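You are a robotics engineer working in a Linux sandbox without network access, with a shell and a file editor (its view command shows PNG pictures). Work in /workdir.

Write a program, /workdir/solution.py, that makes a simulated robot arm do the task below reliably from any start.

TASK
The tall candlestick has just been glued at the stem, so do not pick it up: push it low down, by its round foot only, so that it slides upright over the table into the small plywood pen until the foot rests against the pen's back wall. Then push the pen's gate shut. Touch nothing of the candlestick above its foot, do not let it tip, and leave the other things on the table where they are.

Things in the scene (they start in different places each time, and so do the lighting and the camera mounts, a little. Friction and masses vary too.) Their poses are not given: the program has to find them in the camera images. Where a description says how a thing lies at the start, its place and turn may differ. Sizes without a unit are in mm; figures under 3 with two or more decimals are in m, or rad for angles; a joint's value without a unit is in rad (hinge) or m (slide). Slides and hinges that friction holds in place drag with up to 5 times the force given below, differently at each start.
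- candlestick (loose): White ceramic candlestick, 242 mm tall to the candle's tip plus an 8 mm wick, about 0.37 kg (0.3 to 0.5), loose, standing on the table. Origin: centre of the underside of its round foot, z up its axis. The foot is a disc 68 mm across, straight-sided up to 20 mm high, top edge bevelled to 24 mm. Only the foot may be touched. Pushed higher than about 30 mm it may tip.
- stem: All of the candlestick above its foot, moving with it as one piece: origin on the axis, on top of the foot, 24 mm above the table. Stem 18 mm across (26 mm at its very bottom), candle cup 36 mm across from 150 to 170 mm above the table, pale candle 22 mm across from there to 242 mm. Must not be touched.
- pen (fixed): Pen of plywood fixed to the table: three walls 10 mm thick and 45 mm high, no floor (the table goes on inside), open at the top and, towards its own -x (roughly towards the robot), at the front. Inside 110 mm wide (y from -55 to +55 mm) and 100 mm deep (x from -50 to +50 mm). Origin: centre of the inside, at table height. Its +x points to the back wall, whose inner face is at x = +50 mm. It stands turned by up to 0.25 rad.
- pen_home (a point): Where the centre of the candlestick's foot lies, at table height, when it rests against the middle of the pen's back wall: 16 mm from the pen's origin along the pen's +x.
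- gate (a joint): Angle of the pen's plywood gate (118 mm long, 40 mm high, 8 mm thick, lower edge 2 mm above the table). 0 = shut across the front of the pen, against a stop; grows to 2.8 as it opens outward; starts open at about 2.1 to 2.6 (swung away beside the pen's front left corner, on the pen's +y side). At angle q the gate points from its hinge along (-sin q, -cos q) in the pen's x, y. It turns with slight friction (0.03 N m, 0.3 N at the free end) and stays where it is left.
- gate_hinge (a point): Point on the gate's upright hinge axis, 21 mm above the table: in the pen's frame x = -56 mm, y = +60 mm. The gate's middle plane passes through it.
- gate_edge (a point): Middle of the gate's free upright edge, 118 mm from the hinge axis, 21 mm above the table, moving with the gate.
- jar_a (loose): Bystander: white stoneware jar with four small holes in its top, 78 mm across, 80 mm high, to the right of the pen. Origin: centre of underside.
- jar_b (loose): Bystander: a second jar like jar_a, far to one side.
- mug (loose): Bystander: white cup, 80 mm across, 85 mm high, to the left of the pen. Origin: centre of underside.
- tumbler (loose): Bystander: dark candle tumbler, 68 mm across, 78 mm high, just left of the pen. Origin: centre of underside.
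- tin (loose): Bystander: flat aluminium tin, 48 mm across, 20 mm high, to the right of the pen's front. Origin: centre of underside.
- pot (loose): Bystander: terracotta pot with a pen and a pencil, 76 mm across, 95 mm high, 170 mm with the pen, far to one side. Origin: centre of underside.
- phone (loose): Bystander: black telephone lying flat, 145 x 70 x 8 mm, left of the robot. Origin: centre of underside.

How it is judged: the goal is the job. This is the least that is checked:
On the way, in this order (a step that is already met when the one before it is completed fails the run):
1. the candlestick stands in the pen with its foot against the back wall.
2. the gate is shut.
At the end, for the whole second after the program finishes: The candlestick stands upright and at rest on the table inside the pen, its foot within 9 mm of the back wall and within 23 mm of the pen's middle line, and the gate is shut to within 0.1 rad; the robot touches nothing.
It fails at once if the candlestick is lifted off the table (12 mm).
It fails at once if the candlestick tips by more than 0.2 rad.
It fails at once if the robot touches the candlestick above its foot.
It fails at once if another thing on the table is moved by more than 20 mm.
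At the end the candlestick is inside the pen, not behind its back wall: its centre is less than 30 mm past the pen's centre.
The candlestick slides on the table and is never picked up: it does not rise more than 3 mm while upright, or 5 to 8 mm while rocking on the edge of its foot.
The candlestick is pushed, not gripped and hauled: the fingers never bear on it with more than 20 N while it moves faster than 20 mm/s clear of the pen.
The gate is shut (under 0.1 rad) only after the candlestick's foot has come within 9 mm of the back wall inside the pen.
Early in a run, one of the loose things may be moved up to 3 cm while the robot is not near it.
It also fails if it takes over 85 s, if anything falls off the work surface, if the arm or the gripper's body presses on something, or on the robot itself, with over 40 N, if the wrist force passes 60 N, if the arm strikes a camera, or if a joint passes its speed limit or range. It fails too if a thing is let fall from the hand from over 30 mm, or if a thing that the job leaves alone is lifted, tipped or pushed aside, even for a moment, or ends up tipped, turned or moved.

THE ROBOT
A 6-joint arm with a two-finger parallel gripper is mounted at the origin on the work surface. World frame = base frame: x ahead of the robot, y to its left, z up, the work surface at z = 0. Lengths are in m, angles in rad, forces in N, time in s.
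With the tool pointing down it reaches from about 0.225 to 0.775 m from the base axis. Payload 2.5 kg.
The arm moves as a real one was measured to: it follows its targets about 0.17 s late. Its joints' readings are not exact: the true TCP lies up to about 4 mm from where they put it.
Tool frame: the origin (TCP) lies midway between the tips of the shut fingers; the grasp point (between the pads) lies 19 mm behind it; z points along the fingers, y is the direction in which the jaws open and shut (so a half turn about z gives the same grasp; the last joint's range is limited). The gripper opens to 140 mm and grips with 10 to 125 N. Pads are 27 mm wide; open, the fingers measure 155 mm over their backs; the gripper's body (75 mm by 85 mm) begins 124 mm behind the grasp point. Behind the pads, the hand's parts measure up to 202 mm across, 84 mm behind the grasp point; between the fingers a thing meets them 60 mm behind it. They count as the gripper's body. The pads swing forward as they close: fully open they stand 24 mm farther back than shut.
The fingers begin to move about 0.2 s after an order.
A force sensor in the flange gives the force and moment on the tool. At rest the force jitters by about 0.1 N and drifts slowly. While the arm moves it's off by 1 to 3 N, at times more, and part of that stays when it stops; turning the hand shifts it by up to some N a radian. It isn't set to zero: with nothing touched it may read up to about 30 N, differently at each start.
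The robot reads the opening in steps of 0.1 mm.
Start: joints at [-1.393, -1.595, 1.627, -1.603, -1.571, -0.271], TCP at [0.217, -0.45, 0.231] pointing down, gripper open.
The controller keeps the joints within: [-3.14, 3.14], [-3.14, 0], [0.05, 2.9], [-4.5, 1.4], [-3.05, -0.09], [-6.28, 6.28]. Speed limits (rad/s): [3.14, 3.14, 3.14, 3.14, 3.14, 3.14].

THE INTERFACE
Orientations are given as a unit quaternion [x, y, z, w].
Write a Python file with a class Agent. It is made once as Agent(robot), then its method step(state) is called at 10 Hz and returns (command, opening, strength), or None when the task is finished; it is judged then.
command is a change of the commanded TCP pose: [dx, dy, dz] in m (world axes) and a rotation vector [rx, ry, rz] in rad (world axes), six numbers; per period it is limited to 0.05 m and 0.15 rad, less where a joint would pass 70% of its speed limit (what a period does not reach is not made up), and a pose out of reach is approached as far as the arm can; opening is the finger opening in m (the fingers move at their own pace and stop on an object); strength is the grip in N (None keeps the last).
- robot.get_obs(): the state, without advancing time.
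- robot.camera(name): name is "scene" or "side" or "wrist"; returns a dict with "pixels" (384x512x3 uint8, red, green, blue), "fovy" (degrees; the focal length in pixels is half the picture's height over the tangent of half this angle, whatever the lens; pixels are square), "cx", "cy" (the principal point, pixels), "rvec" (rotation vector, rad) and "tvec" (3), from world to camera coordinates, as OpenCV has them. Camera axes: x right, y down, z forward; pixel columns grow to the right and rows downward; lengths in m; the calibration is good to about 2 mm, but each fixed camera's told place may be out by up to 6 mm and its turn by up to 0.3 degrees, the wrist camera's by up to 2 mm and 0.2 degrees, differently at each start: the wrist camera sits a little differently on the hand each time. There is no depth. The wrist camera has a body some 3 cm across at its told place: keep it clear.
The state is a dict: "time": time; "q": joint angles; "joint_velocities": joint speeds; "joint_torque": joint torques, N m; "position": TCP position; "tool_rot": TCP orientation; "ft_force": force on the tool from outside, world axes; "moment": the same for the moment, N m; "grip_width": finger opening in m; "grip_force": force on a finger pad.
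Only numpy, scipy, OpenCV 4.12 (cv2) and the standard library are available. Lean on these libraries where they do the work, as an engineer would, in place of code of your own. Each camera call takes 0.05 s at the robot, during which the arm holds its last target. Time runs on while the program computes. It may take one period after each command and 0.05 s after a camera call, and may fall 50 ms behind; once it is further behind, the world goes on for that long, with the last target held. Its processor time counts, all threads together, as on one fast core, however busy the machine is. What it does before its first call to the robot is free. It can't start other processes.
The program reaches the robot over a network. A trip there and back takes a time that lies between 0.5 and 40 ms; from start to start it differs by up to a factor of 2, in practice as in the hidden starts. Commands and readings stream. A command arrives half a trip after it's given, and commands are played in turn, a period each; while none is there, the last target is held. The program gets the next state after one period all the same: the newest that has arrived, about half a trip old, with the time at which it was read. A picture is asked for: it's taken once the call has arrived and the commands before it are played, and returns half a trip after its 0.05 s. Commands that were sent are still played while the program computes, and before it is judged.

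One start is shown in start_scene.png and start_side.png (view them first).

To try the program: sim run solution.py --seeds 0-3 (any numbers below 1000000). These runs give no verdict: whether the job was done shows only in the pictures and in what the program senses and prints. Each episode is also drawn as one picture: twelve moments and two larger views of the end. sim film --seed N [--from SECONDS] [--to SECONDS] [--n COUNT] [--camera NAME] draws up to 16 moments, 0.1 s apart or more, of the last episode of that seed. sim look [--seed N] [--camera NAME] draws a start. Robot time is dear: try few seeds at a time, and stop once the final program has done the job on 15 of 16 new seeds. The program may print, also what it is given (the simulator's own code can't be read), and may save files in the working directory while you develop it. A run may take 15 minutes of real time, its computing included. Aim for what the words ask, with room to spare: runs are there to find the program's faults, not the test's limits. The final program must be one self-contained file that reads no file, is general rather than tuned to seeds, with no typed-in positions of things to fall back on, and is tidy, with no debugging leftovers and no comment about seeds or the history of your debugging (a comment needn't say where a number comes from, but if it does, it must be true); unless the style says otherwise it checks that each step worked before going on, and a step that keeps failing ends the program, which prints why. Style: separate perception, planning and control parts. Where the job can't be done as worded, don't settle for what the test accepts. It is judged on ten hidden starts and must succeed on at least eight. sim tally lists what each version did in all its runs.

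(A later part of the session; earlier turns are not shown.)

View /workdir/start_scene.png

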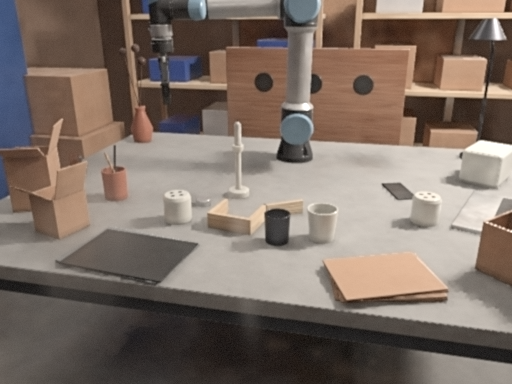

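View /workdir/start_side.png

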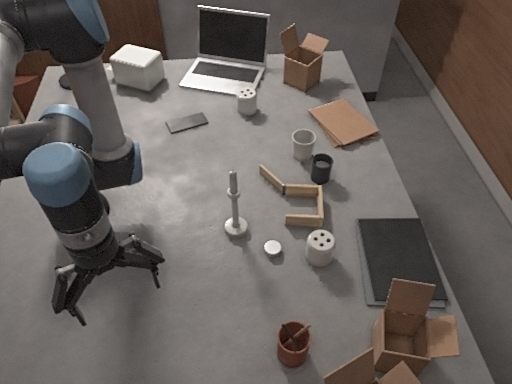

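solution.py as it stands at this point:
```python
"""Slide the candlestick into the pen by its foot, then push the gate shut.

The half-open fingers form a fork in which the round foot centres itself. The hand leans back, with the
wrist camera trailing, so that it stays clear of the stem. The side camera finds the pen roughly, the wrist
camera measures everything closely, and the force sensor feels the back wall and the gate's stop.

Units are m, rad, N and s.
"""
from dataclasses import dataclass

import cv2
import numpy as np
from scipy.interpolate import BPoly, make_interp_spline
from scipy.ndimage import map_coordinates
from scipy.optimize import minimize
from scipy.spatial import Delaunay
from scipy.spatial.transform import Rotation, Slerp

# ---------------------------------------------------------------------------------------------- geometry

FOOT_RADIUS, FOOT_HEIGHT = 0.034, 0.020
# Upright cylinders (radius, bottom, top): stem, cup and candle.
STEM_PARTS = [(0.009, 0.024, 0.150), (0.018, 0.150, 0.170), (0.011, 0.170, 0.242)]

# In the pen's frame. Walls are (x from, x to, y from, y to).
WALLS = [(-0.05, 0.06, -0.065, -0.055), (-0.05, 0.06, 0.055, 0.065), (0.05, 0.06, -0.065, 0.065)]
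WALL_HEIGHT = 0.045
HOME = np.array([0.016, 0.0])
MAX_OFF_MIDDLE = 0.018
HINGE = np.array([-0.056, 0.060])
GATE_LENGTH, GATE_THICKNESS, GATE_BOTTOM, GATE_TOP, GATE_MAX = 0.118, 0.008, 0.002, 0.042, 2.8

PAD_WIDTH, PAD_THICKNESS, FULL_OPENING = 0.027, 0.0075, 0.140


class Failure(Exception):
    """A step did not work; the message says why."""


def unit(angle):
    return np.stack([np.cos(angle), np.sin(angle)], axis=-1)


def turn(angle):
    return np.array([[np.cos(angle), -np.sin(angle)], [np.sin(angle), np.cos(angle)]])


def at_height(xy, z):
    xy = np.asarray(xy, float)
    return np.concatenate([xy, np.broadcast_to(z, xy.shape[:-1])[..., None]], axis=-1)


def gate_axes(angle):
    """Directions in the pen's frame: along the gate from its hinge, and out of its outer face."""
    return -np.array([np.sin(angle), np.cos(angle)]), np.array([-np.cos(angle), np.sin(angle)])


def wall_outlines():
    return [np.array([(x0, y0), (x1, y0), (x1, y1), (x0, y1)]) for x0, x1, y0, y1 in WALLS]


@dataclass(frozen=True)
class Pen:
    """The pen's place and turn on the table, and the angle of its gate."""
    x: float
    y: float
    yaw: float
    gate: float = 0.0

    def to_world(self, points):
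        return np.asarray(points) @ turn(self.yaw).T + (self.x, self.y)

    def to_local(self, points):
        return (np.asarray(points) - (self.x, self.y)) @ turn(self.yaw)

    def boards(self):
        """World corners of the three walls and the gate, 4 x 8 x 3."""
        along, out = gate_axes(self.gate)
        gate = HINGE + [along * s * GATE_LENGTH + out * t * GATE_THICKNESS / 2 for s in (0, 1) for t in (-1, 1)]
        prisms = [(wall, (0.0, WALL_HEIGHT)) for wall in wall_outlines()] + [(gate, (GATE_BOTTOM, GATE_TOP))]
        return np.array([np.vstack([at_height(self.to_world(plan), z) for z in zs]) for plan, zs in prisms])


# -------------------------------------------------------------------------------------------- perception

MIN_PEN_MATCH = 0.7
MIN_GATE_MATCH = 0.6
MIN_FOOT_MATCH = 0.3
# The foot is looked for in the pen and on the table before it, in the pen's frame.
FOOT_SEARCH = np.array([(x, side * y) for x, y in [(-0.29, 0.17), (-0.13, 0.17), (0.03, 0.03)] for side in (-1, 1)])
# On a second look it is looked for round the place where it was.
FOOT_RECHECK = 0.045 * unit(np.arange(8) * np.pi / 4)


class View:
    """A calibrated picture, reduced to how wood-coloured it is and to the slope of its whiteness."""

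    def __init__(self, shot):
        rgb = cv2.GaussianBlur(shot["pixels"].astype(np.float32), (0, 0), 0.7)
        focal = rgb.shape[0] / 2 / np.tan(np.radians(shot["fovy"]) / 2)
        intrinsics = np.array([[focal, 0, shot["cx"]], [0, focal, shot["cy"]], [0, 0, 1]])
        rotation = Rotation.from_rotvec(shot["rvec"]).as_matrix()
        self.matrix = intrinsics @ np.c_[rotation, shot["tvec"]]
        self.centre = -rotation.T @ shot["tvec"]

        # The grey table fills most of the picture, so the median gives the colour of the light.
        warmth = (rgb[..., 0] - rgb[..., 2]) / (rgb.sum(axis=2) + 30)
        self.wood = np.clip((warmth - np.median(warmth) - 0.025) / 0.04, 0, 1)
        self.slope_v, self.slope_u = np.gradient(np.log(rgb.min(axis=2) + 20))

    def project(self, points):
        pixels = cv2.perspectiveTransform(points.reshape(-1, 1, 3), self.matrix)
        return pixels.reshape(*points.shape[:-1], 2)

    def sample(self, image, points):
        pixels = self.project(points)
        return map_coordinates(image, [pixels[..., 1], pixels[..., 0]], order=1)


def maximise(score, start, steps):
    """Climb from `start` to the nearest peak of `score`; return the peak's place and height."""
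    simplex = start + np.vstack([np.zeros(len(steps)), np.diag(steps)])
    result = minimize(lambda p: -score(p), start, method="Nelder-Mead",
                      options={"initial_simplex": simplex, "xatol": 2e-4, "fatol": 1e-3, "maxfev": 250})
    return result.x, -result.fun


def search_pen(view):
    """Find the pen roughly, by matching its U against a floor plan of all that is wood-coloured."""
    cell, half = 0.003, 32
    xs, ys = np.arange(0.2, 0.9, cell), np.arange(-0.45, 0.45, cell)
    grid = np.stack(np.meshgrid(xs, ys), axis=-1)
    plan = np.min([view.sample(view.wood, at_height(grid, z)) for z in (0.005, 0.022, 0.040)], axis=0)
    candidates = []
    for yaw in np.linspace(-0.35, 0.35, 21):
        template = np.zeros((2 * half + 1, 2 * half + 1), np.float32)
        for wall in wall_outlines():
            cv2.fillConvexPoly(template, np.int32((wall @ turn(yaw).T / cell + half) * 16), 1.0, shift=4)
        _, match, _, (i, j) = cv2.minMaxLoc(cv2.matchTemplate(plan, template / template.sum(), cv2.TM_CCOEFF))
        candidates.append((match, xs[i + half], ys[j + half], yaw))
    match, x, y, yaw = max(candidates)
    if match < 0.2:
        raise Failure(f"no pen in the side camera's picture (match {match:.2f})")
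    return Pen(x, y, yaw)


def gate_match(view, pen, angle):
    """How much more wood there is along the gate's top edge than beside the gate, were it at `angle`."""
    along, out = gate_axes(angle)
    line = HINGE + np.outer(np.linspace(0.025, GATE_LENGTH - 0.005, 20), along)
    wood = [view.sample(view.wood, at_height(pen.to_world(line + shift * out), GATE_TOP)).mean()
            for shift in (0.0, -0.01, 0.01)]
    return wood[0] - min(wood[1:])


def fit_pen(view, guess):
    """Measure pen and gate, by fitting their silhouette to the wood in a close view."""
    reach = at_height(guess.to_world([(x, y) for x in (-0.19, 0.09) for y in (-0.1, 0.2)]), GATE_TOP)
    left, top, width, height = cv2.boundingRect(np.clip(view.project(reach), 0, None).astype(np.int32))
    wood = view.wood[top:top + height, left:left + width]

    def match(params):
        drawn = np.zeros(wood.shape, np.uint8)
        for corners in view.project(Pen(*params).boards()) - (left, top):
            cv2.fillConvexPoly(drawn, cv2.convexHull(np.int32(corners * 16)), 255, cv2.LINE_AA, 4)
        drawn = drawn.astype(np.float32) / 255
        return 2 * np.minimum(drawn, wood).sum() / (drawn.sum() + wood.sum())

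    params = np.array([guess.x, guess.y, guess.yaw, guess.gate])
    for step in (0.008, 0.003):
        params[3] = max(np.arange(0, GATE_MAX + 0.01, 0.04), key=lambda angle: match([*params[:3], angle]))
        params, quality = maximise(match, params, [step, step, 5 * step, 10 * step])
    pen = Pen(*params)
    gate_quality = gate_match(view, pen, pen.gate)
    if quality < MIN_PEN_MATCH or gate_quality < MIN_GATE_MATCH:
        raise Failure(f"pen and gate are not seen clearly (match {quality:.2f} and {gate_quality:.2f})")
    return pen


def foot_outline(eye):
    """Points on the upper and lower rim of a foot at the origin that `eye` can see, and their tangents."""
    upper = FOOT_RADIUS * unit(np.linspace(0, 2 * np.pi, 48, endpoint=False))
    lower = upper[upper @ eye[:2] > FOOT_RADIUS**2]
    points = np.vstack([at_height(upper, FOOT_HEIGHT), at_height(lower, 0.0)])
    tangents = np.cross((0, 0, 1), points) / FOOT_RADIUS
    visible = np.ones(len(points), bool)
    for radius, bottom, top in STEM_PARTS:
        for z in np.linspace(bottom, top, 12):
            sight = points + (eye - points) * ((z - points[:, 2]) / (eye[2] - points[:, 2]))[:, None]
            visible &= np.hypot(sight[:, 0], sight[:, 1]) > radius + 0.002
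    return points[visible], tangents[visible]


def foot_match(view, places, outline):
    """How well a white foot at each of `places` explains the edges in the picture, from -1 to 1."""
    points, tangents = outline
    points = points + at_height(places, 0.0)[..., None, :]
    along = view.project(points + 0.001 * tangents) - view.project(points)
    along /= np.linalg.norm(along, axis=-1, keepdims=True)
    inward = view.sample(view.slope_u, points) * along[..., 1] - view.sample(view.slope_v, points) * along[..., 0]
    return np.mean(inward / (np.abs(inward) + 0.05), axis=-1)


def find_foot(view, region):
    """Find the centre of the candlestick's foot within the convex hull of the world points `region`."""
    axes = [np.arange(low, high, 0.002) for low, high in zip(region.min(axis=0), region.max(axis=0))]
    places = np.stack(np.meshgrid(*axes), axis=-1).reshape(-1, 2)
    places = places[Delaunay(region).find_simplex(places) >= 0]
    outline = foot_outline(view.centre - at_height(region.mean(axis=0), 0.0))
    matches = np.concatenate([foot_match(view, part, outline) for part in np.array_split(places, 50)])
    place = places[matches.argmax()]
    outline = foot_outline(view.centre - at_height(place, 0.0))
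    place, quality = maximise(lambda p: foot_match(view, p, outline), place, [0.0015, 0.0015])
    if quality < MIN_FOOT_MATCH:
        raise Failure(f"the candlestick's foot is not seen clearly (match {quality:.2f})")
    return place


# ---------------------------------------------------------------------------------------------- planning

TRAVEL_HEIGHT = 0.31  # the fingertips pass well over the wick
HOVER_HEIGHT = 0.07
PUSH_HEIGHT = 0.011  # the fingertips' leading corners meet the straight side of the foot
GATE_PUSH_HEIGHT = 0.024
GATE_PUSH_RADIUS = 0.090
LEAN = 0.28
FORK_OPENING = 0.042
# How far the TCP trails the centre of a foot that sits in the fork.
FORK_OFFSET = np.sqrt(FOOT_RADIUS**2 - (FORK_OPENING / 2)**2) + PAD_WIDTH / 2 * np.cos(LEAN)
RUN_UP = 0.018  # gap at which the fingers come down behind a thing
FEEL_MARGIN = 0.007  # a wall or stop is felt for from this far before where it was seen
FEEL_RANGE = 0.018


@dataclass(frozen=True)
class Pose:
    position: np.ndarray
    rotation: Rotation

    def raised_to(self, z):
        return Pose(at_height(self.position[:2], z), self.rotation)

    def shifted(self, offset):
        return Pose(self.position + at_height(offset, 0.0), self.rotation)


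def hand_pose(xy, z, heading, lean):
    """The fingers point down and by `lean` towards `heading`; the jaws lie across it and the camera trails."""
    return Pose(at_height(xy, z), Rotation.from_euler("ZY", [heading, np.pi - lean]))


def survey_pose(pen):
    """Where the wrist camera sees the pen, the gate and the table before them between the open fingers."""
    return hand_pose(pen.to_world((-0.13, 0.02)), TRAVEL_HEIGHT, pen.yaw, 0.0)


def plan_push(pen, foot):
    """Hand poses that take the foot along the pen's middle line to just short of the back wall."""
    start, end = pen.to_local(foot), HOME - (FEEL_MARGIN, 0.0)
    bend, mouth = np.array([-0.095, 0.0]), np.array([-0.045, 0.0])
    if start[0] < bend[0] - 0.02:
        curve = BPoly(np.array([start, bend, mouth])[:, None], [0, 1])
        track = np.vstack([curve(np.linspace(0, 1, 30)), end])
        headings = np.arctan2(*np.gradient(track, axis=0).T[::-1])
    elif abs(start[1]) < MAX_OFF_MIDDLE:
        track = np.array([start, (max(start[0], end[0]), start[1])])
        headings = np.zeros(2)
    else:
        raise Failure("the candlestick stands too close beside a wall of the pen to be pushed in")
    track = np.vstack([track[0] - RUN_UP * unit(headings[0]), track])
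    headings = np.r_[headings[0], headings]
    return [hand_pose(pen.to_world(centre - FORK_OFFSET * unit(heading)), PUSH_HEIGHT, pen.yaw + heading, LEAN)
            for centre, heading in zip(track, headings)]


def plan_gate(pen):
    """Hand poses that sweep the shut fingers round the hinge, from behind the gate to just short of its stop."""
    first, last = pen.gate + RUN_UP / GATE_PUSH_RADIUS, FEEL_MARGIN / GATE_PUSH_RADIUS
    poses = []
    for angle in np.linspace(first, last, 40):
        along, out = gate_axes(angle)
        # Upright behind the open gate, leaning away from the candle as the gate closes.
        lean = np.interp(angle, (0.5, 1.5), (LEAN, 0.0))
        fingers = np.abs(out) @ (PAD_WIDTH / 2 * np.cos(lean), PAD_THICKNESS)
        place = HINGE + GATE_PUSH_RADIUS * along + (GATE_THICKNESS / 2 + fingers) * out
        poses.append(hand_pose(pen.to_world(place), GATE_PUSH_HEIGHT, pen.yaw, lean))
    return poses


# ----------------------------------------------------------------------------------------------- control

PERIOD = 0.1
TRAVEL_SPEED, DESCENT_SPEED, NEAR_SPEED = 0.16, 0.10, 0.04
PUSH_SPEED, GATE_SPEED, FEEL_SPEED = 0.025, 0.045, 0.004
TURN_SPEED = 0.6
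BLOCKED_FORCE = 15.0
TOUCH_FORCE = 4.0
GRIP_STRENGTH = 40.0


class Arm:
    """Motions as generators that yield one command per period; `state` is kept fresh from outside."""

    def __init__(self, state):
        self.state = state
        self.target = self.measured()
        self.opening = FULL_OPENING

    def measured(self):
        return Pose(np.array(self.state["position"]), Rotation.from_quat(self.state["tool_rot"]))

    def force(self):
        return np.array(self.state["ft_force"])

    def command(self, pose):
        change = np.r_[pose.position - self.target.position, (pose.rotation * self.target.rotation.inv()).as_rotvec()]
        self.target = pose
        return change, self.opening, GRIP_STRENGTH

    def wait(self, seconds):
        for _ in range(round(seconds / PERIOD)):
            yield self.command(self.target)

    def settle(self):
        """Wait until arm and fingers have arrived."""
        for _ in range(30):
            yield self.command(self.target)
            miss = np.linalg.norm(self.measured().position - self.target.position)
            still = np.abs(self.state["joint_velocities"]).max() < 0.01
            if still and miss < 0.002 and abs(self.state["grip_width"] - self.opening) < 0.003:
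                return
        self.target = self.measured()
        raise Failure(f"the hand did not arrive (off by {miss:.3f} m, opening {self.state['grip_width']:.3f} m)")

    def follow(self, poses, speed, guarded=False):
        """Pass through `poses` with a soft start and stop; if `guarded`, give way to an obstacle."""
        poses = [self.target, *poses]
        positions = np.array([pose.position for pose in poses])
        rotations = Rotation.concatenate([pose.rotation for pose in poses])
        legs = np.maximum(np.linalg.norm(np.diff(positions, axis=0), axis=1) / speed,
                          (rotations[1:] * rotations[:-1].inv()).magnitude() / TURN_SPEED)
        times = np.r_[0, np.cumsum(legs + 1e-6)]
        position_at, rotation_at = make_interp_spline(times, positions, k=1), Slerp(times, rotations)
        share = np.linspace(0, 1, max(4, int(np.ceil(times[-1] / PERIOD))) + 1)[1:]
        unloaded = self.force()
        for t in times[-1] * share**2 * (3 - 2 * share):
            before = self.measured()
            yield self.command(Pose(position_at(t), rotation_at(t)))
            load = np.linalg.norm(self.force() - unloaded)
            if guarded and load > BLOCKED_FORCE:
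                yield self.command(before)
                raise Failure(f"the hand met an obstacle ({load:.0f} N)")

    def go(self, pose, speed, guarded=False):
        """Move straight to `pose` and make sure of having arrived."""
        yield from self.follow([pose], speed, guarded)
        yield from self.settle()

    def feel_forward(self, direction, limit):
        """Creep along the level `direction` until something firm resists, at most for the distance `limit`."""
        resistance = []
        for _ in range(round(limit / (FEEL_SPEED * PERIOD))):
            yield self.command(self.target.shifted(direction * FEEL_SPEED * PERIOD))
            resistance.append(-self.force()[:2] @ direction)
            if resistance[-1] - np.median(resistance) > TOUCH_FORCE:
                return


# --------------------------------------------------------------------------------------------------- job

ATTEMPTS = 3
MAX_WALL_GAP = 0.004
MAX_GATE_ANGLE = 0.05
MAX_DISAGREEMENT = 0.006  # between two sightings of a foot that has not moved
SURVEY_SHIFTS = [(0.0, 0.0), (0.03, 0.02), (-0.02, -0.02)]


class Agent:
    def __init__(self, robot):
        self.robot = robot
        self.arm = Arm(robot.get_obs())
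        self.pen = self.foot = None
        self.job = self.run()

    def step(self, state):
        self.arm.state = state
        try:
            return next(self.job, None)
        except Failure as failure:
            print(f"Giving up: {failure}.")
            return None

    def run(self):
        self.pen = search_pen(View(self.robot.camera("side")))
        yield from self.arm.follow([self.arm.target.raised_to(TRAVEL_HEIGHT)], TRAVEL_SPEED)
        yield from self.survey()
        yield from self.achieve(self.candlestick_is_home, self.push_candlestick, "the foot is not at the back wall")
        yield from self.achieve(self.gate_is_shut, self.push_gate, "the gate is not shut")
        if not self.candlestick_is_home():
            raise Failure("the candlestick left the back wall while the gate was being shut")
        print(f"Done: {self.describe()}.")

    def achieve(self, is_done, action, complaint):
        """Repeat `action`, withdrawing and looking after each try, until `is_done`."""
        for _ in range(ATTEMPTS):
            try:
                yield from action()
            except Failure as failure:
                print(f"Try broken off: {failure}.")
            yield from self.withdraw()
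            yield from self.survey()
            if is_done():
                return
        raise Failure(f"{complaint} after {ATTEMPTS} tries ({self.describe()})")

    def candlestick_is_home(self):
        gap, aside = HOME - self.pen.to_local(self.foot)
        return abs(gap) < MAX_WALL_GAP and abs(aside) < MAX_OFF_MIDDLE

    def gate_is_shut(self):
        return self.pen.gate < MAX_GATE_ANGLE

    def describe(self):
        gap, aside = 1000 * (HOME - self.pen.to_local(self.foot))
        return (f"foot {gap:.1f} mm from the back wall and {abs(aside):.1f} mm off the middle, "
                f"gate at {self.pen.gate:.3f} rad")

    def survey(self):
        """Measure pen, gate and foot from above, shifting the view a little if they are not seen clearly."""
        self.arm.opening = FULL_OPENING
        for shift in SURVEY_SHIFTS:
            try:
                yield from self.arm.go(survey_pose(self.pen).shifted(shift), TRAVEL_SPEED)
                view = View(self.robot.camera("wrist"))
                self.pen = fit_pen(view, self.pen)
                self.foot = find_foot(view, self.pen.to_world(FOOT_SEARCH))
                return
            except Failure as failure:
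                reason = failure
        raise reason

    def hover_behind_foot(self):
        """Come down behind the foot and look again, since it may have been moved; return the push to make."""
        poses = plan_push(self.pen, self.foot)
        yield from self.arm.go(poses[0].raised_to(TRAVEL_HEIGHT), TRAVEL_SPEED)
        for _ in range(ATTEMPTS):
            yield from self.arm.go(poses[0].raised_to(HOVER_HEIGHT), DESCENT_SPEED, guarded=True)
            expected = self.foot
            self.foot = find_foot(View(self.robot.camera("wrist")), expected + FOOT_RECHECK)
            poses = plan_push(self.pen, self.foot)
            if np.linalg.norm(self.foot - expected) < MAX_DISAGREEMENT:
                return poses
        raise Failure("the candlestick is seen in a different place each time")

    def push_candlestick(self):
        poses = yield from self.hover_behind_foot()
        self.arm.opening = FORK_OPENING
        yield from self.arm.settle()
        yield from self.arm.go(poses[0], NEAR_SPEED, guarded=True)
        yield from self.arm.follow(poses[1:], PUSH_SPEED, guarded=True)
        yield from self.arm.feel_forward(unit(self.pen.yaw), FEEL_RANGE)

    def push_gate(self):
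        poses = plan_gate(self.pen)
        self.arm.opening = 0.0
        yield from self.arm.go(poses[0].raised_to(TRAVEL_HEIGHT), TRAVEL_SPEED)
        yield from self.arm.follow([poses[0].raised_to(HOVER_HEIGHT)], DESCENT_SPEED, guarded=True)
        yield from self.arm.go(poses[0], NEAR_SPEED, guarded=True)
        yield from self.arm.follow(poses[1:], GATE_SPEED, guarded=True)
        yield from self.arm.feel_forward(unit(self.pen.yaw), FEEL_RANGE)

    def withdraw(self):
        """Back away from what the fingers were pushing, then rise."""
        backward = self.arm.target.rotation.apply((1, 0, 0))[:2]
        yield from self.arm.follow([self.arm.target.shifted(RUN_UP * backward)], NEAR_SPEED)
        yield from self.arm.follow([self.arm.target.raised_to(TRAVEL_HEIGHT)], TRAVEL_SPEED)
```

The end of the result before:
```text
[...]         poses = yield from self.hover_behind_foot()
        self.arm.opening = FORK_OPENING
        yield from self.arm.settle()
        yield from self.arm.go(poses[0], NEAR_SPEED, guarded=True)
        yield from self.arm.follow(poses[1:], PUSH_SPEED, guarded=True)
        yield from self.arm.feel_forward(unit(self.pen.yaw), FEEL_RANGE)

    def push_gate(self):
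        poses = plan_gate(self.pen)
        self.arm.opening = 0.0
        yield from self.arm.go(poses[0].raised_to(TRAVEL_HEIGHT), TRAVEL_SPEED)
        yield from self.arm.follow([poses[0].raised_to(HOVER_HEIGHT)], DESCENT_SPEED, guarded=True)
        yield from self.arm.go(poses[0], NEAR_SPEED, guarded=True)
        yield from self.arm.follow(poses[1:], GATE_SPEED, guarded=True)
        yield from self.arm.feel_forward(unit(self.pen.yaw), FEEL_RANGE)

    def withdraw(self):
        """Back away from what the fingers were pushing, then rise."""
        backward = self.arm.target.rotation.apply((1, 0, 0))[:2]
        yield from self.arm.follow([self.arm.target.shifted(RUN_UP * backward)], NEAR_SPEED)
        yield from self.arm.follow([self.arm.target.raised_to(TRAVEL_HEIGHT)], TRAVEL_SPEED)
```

```bash
cd /workdir; python3 - <<'E'
s=open('solution.py').read()
def rep(a,b):
    global s
    assert s.count(a)==1,a
    s=s.replace(a,b)
rep('''    def wait(self, seconds):
        for _ in range(round(seconds / PERIOD)):
            yield self.command(self.target)

''','')
rep('''def gate_match(view, pen, angle):
    """How much more wood there is along the gate's top edge than beside the gate, were it at `angle`."""
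    along, out = gate_axes(angle)''','''def gate_match(view, pen):
    """How much more wood there is along the gate's top edge than beside the gate."""
    along, out = gate_axes(pen.gate)''')
rep('gate_match(view, pen, pen.gate)','gate_match(view, pen)')
rep('''MIN_PEN_MATCH = 0.7
MIN_GATE_MATCH = 0.6
''','''MIN_SEARCH_MATCH = 0.2
MIN_PEN_MATCH = 0.65
MIN_GATE_MATCH = 0.4
''')
rep('if match < 0.2:','if match < MIN_SEARCH_MATCH:')
rep('''        headings = np.arctan2(*np.gradient(track, axis=0).T[::-1])
''','''        dx, dy = np.gradient(track, axis=0).T
        headings = np.arctan2(dy, dx)
''')
rep('''    """Hand poses that take the foot along the pen's middle line to just short of the back wall."""''','''    """Hand poses that steer the foot onto the pen's middle line and on to just short of the back wall."""''')
open('solution.py','w').write(s)
E
sim run solution.py --seeds 100-107
```

```text
seed 100: ran (44.63 s, 1.23 s of it while the program computed)
  peaks (forces smoothed over 0.04 s; joint_speed as a share of its limit): {'wrist_N': 10.14, 'joint_speed': 0.45}
  printed:
    Done: foot 0.1 mm from the back wall and 2.7 mm off the middle, gate at -0.009 rad.
seed 101: ran (42.38 s, 1.18 s of it while the program computed)
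  peaks (forces smoothed over 0.04 s; joint_speed as a share of its limit): {'wrist_N': 11.49, 'joint_speed': 0.44}
  printed:
    Done: foot -0.3 mm from the back wall and 1.8 mm off the middle, gate at 0.003 rad.
seed 102: ran (45.53 s, 1.22 s of it while the program computed)
  peaks (forces smoothed over 0.04 s; joint_speed as a share of its limit): {'wrist_N': 12.21, 'joint_speed': 0.45}
  printed:
    Done: foot -0.5 mm from the back wall and 3.0 mm off the middle, gate at -0.011 rad.
seed 103: ran (44.78 s, 1.08 s of it while the program computed)
  peaks (forces smoothed over 0.04 s; joint_speed as a share of its limit): {'wrist_N': 11.95, 'joint_speed': 0.45}
  printed:
    Done: foot -0.2 mm from the back wall and 1.3 mm off the middle, gate at -0.004 rad.
seed 104: ran (43.2 s, 0.79 s of it while the program computed)
  peaks (forces smoothed over 0.04 s; joint_speed as a share of its limit): {'wrist_N': 8.61, 'joint_speed': 0.46}
  printed:
    Done: foot -0.8 mm from the back wall and 2.1 mm off the middle, gate at -0.008 rad.
seed 105: ran (43.23 s, 0.63 s of it while the program computed)
  peaks (forces smoothed over 0.04 s; joint_speed as a share of its limit): {'wrist_N': 10.87, 'joint_speed': 0.45}
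  printed:
    Done: foot -0.7 mm from the back wall and 3.4 mm off the middle, gate at 0.000 rad.
seed 106: ran (44.66 s, 0.75 s of it while the program computed)
  peaks (forces smoothed over 0.04 s; joint_speed as a share of its limit): {'wrist_N': 8.38, 'joint_speed': 0.45}
  printed:
    Done: foot -0.3 mm from the back wall and 1.0 mm off the middle, gate at -0.023 rad.
seed 107: ran (45.74 s, 0.94 s of it while the program computed)
  peaks (forces smoothed over 0.04 s; joint_speed as a share of its limit): {'wrist_N': 8.91, 'joint_speed': 0.51}
  printed:
    Done: foot -1.0 mm from the back wall and 2.5 mm off the middle, gate at -0.004 rad.
seed 100 drawn, picture: /workdir/pics/film_27_100.png
seed 101 drawn, picture: /workdir/pics/film_27_101.png
seed 102 drawn, picture: /workdir/pics/film_27_102.png
seed 103 drawn, picture: /workdir/pics/film_27_103.png
seed 104 drawn, picture: /workdir/pics/film_27_104.png
seed 105 drawn, picture: /workdir/pics/film_27_105.png
seed 106 drawn, picture: /workdir/pics/film_27_106.png
seed 107 drawn, picture: /workdir/pics/film_27_107.png
8 run
```

```bash
cd /workdir; for s in 100 101 102 103 104 105 106 107; do sim film --seed $s --n 4 --camera side; done; python3 -c "
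import cv2,glob
for f in sorted(glob.glob('pics/part_*_10?.png')): print(f,cv2.imread(f).shape)"
```

```text
picture: /workdir/pics/part_1_100.png
picture: /workdir/pics/part_2_101.png
picture: /workdir/pics/part_3_102.png
picture: /workdir/pics/part_4_103.png
picture: /workdir/pics/part_5_104.png
picture: /workdir/pics/part_6_105.png
picture: /workdir/pics/part_7_106.png
picture: /workdir/pics/part_8_107.png
pics/part_1_100.png (900, 1200, 3)
pics/part_2_101.png (900, 1200, 3)
pics/part_3_102.png (900, 1200, 3)
pics/part_4_103.png (900, 1200, 3)
pics/part_5_104.png (900, 1200, 3)
pics/part_6_105.png (900, 1200, 3)
pics/part_7_106.png (900, 1200, 3)
pics/part_8_107.png (900, 1200, 3)
```

```bash
cd /workdir; cat > dev/diff.py <<'E'
import cv2,glob,sys,numpy as np
T=[]
for s in range(int(sys.argv[1]),int(sys.argv[1])+8):
    im=cv2.imread(glob.glob(f'pics/part_*_{s}.png')[0]); a=im[:450,:600]; b=im[450:,600:]
    ga,gb=[cv2.cvtColor(x,cv2.COLOR_BGR2GRAY) for x in (a,b)]
    T.append(cv2.resize(np.dstack([gb,gb,ga])[70:450,190:490],None,fx=1.6,fy=1.6,interpolation=cv2.INTER_CUBIC))
cv2.imwrite('pics/o.png',np.vstack([np.hstack(T[:4]),np.hstack(T[4:])]))
E
python3 dev/diff.py 100
```

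View /workdir/pics/o.png

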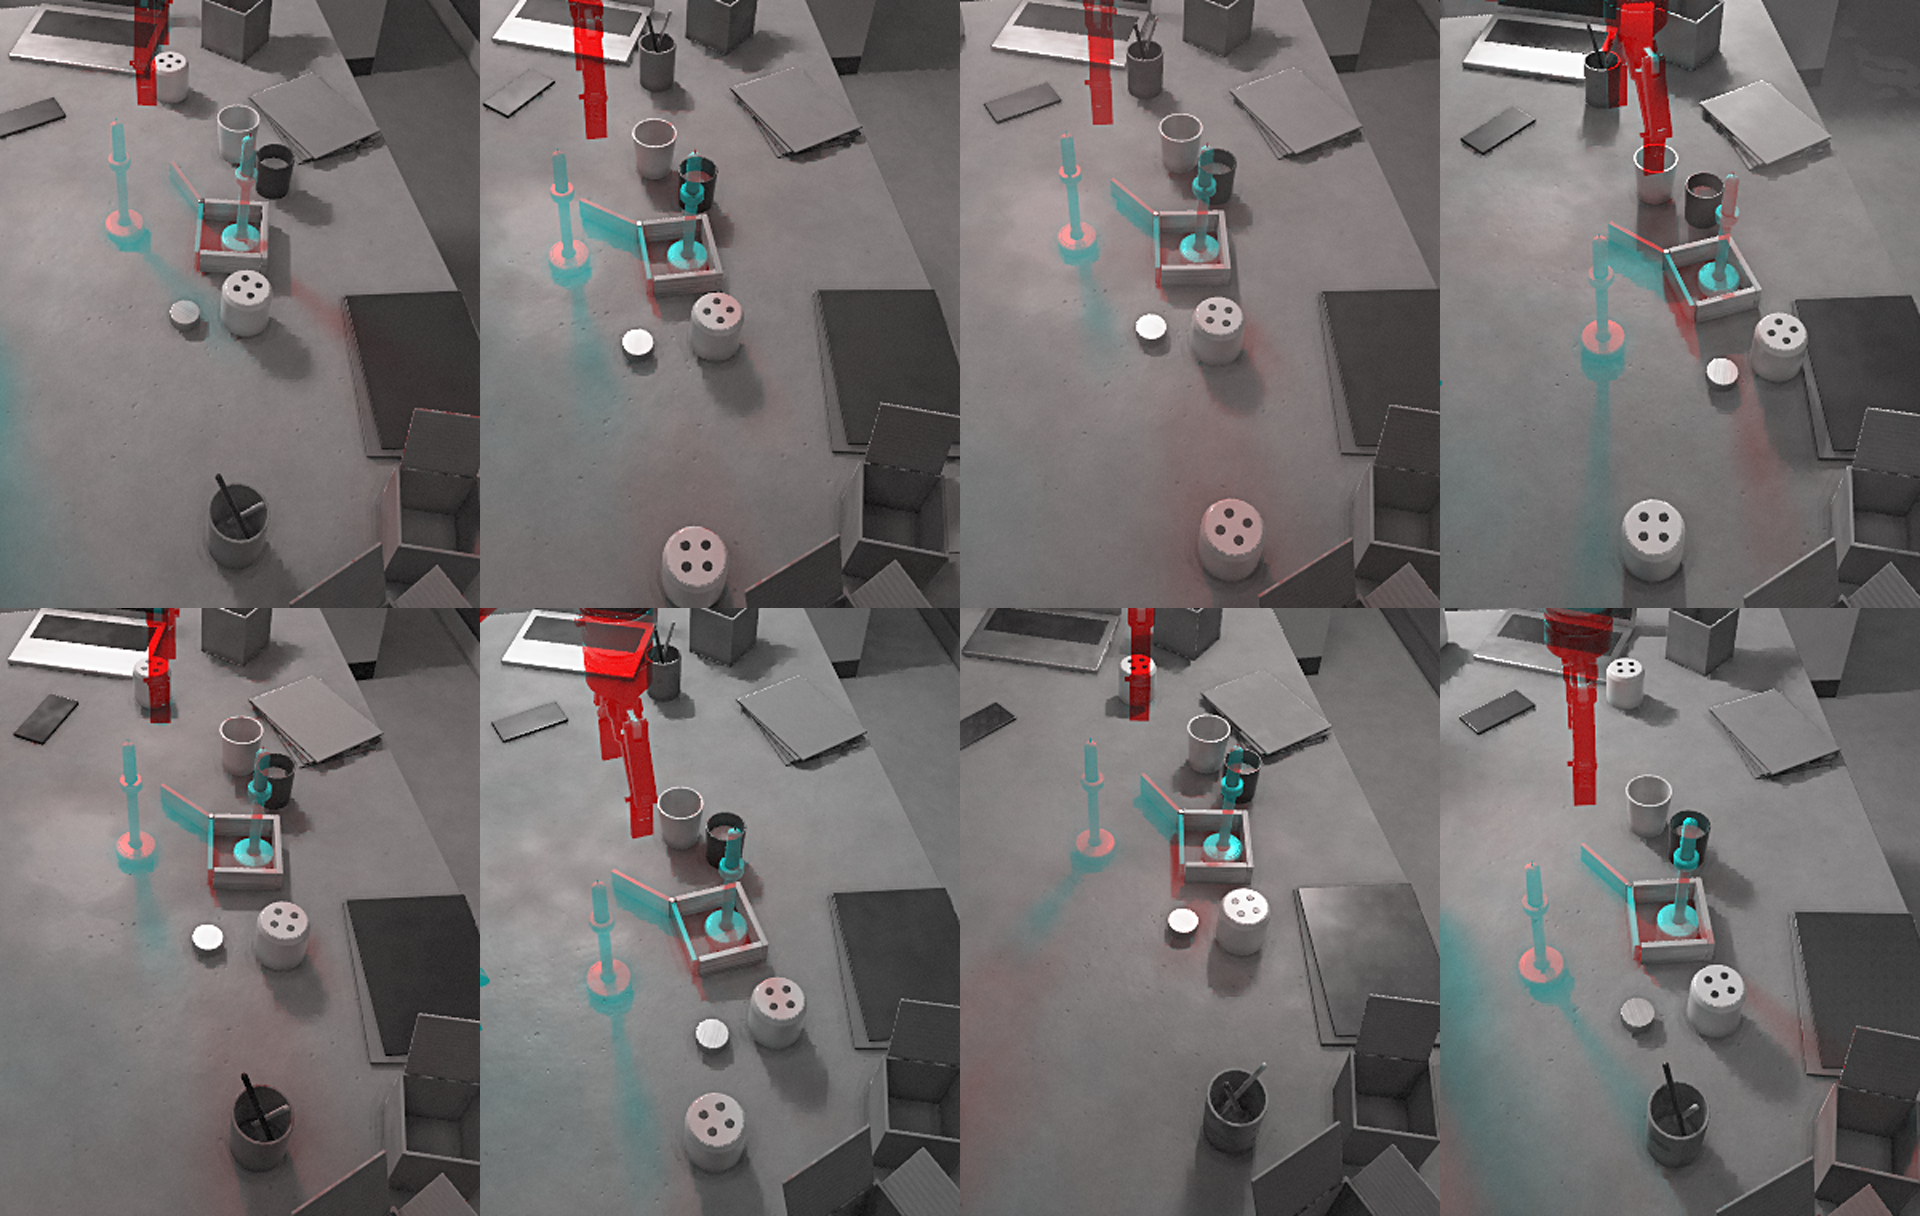

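```bash
cd /workdir; sim run solution.py --seeds 108-115 | grep -v drawn; for s in $(seq 108 115); do sim film --seed $s --n 4 --camera side >/dev/null; done; python3 dev/diff.py 108; f=$(sim film --seed 107 --from 15 --to 24 --n 4 --camera side | awk '{print $2}'); cp $f pics/o2.png; sim tally solution.py
```

View /workdir/pics/o.png

View /workdir/pics/o2.png

```text
seed 108: ran (44.47 s, 0.74 s of it while the program computed)
  peaks (forces smoothed over 0.04 s; joint_speed as a share of its limit): {'wrist_N': 11.76, 'joint_speed': 0.42}
  printed:
    Done: foot -0.7 mm from the back wall and 1.1 mm off the middle, gate at 0.000 rad.
seed 109: ran (46.92 s, 0.61 s of it while the program computed)
  peaks (forces smoothed over 0.04 s; joint_speed as a share of its limit): {'wrist_N': 8.45, 'joint_speed': 0.46}
  printed:
    Done: foot -1.0 mm from the back wall and 3.7 mm off the middle, gate at 0.006 rad.
seed 110: ran (45.26 s, 0.63 s of it while the program computed)
  peaks (forces smoothed over 0.04 s; joint_speed as a share of its limit): {'wrist_N': 12.28, 'joint_speed': 0.45}
  printed:
    Done: foot -0.9 mm from the back wall and 2.4 mm off the middle, gate at -0.005 rad.
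seed 111: ran (43.79 s, 0.59 s of it while the program computed)
  peaks (forces smoothed over 0.04 s; joint_speed as a share of its limit): {'wrist_N': 9.72, 'joint_speed': 0.41}
  printed:
    Done: foot 0.3 mm from the back wall and 1.6 mm off the middle, gate at -0.002 rad.
seed 112: ran (44.23 s, 0.63 s of it while the program computed)
  peaks (forces smoothed over 0.04 s; joint_speed as a share of its limit): {'wrist_N': 11.97, 'joint_speed': 0.44}
  printed:
    Done: foot 0.4 mm from the back wall and 3.7 mm off the middle, gate at -0.007 rad.
seed 113: ran (43.89 s, 0.78 s of it while the program computed)
  peaks (forces smoothed over 0.04 s; joint_speed as a share of its limit): {'wrist_N': 10.07, 'joint_speed': 0.43}
  printed:
    Done: foot -0.1 mm from the back wall and 2.2 mm off the middle, gate at 0.002 rad.
seed 114: ran (44.89 s, 0.67 s of it while the program computed)
  peaks (forces smoothed over 0.04 s; joint_speed as a share of its limit): {'wrist_N': 10.87, 'joint_speed': 0.44}
  printed:
    Done: foot -1.4 mm from the back wall and 1.6 mm off the middle, gate at -0.009 rad.
seed 115: ran (45.78 s, 0.67 s of it while the program computed)
  peaks (forces smoothed over 0.04 s; joint_speed as a share of its limit): {'wrist_N': 10.89, 'joint_speed': 0.39}
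  printed:
    Done: foot -0.6 mm from the back wall and 1.0 mm off the middle, gate at -0.005 rad.
8 run
version 1, dev/grab.py: 8 runs, on seeds 0-7; peak wrist force 0 N, highest fall 0 mm, largest shift of a thing to be left alone 0 mm
version 2, dev/grab2.py: 4 runs, on seeds 1-4; peak wrist force 0 N, highest fall 0 mm, largest shift of a thing to be left alone 0 mm
version 3, dev/logged.py: 5 runs, on seeds 2,4-7; peak wrist force 13 N, highest fall 0 mm, largest shift of a thing to be left alone 0 mm
version 4, dev/faults.py: 1 runs, on seeds 0; peak wrist force 10 N, highest fall 0 mm, largest shift of a thing to be left alone 0 mm
version 5, dev/near.py: 1 runs, on seeds 1; peak wrist force 1 N, highest fall 0 mm, largest shift of a thing to be left alone 0 mm
version 6, solution.py as it stands: 16 runs, on seeds 100-115; peak wrist force 12 N, highest fall 0 mm, largest shift of a thing to be left alone 0 mm
```

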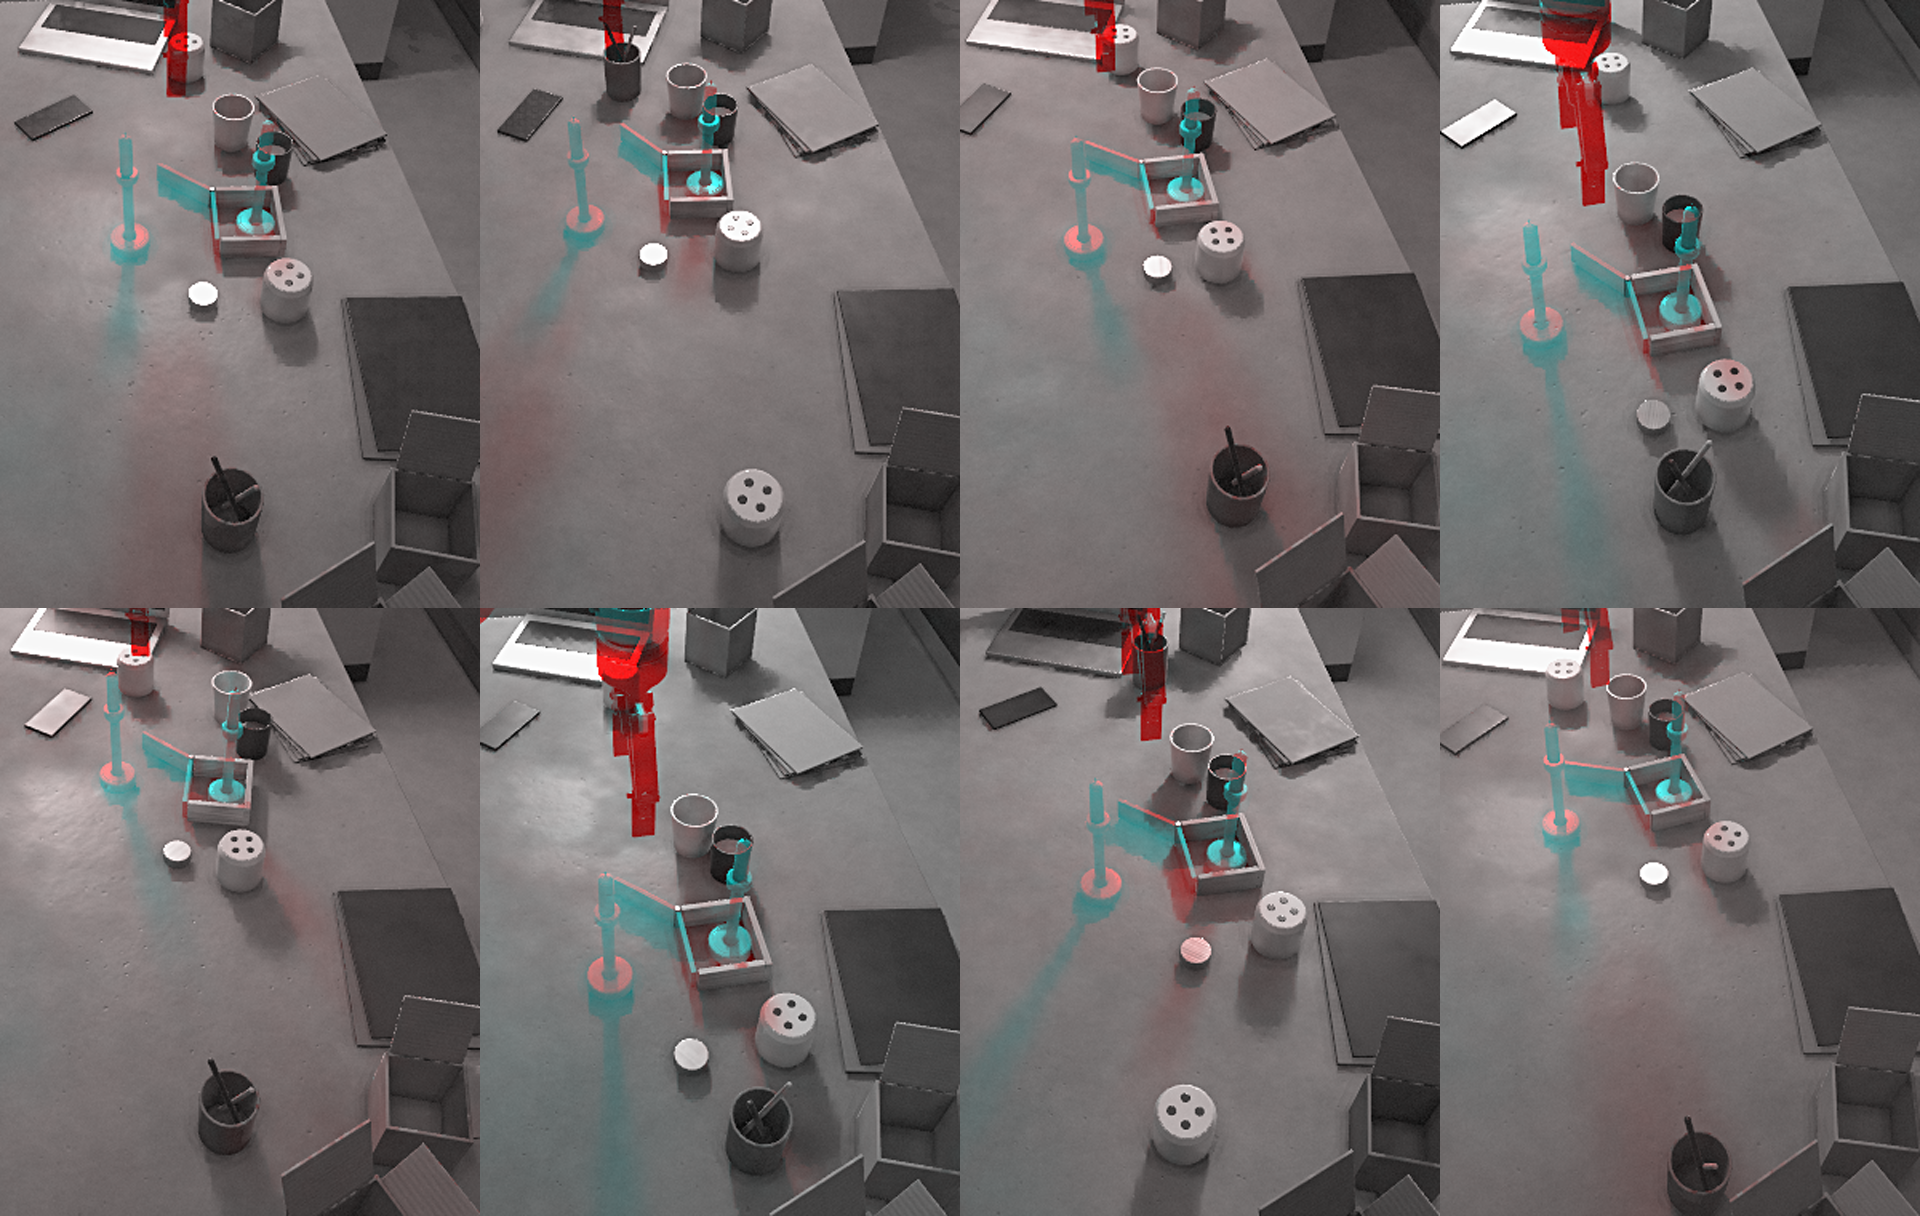

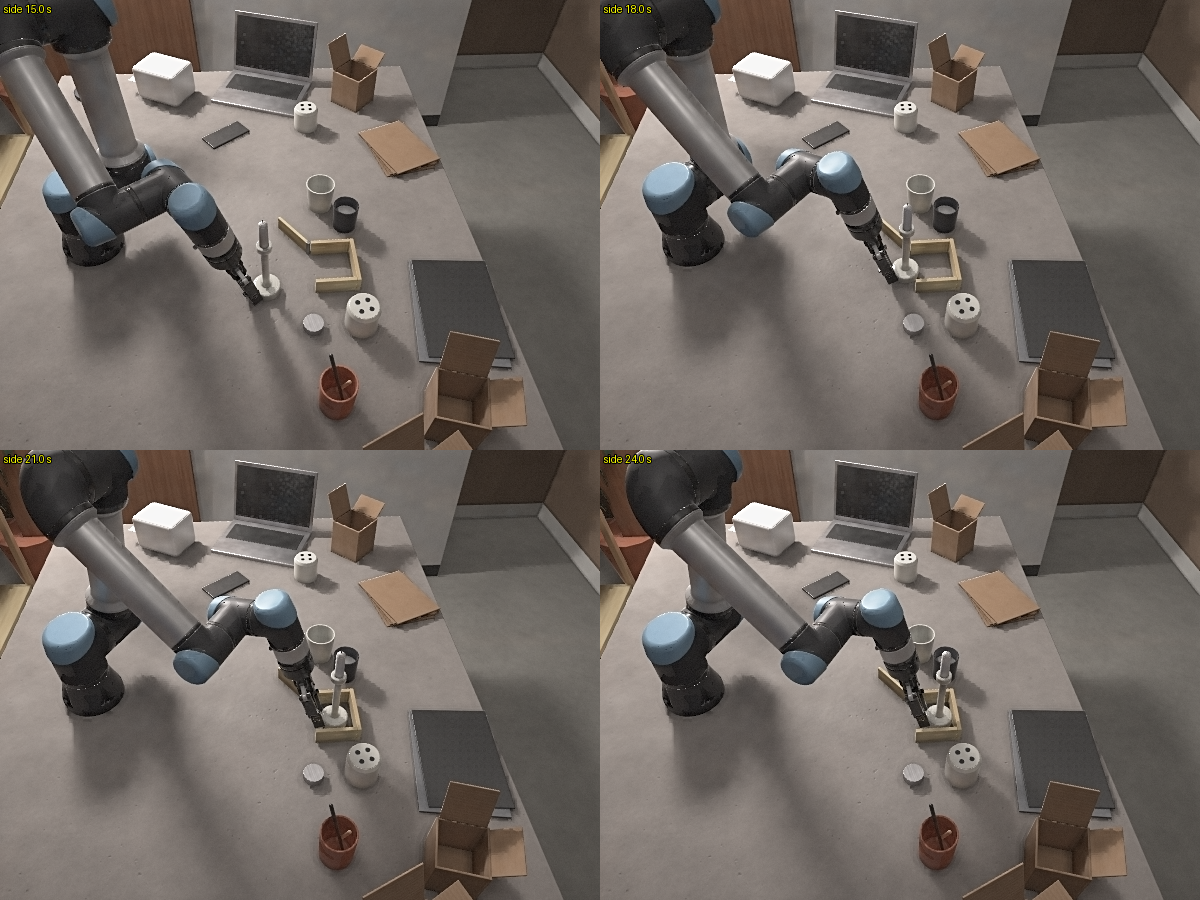

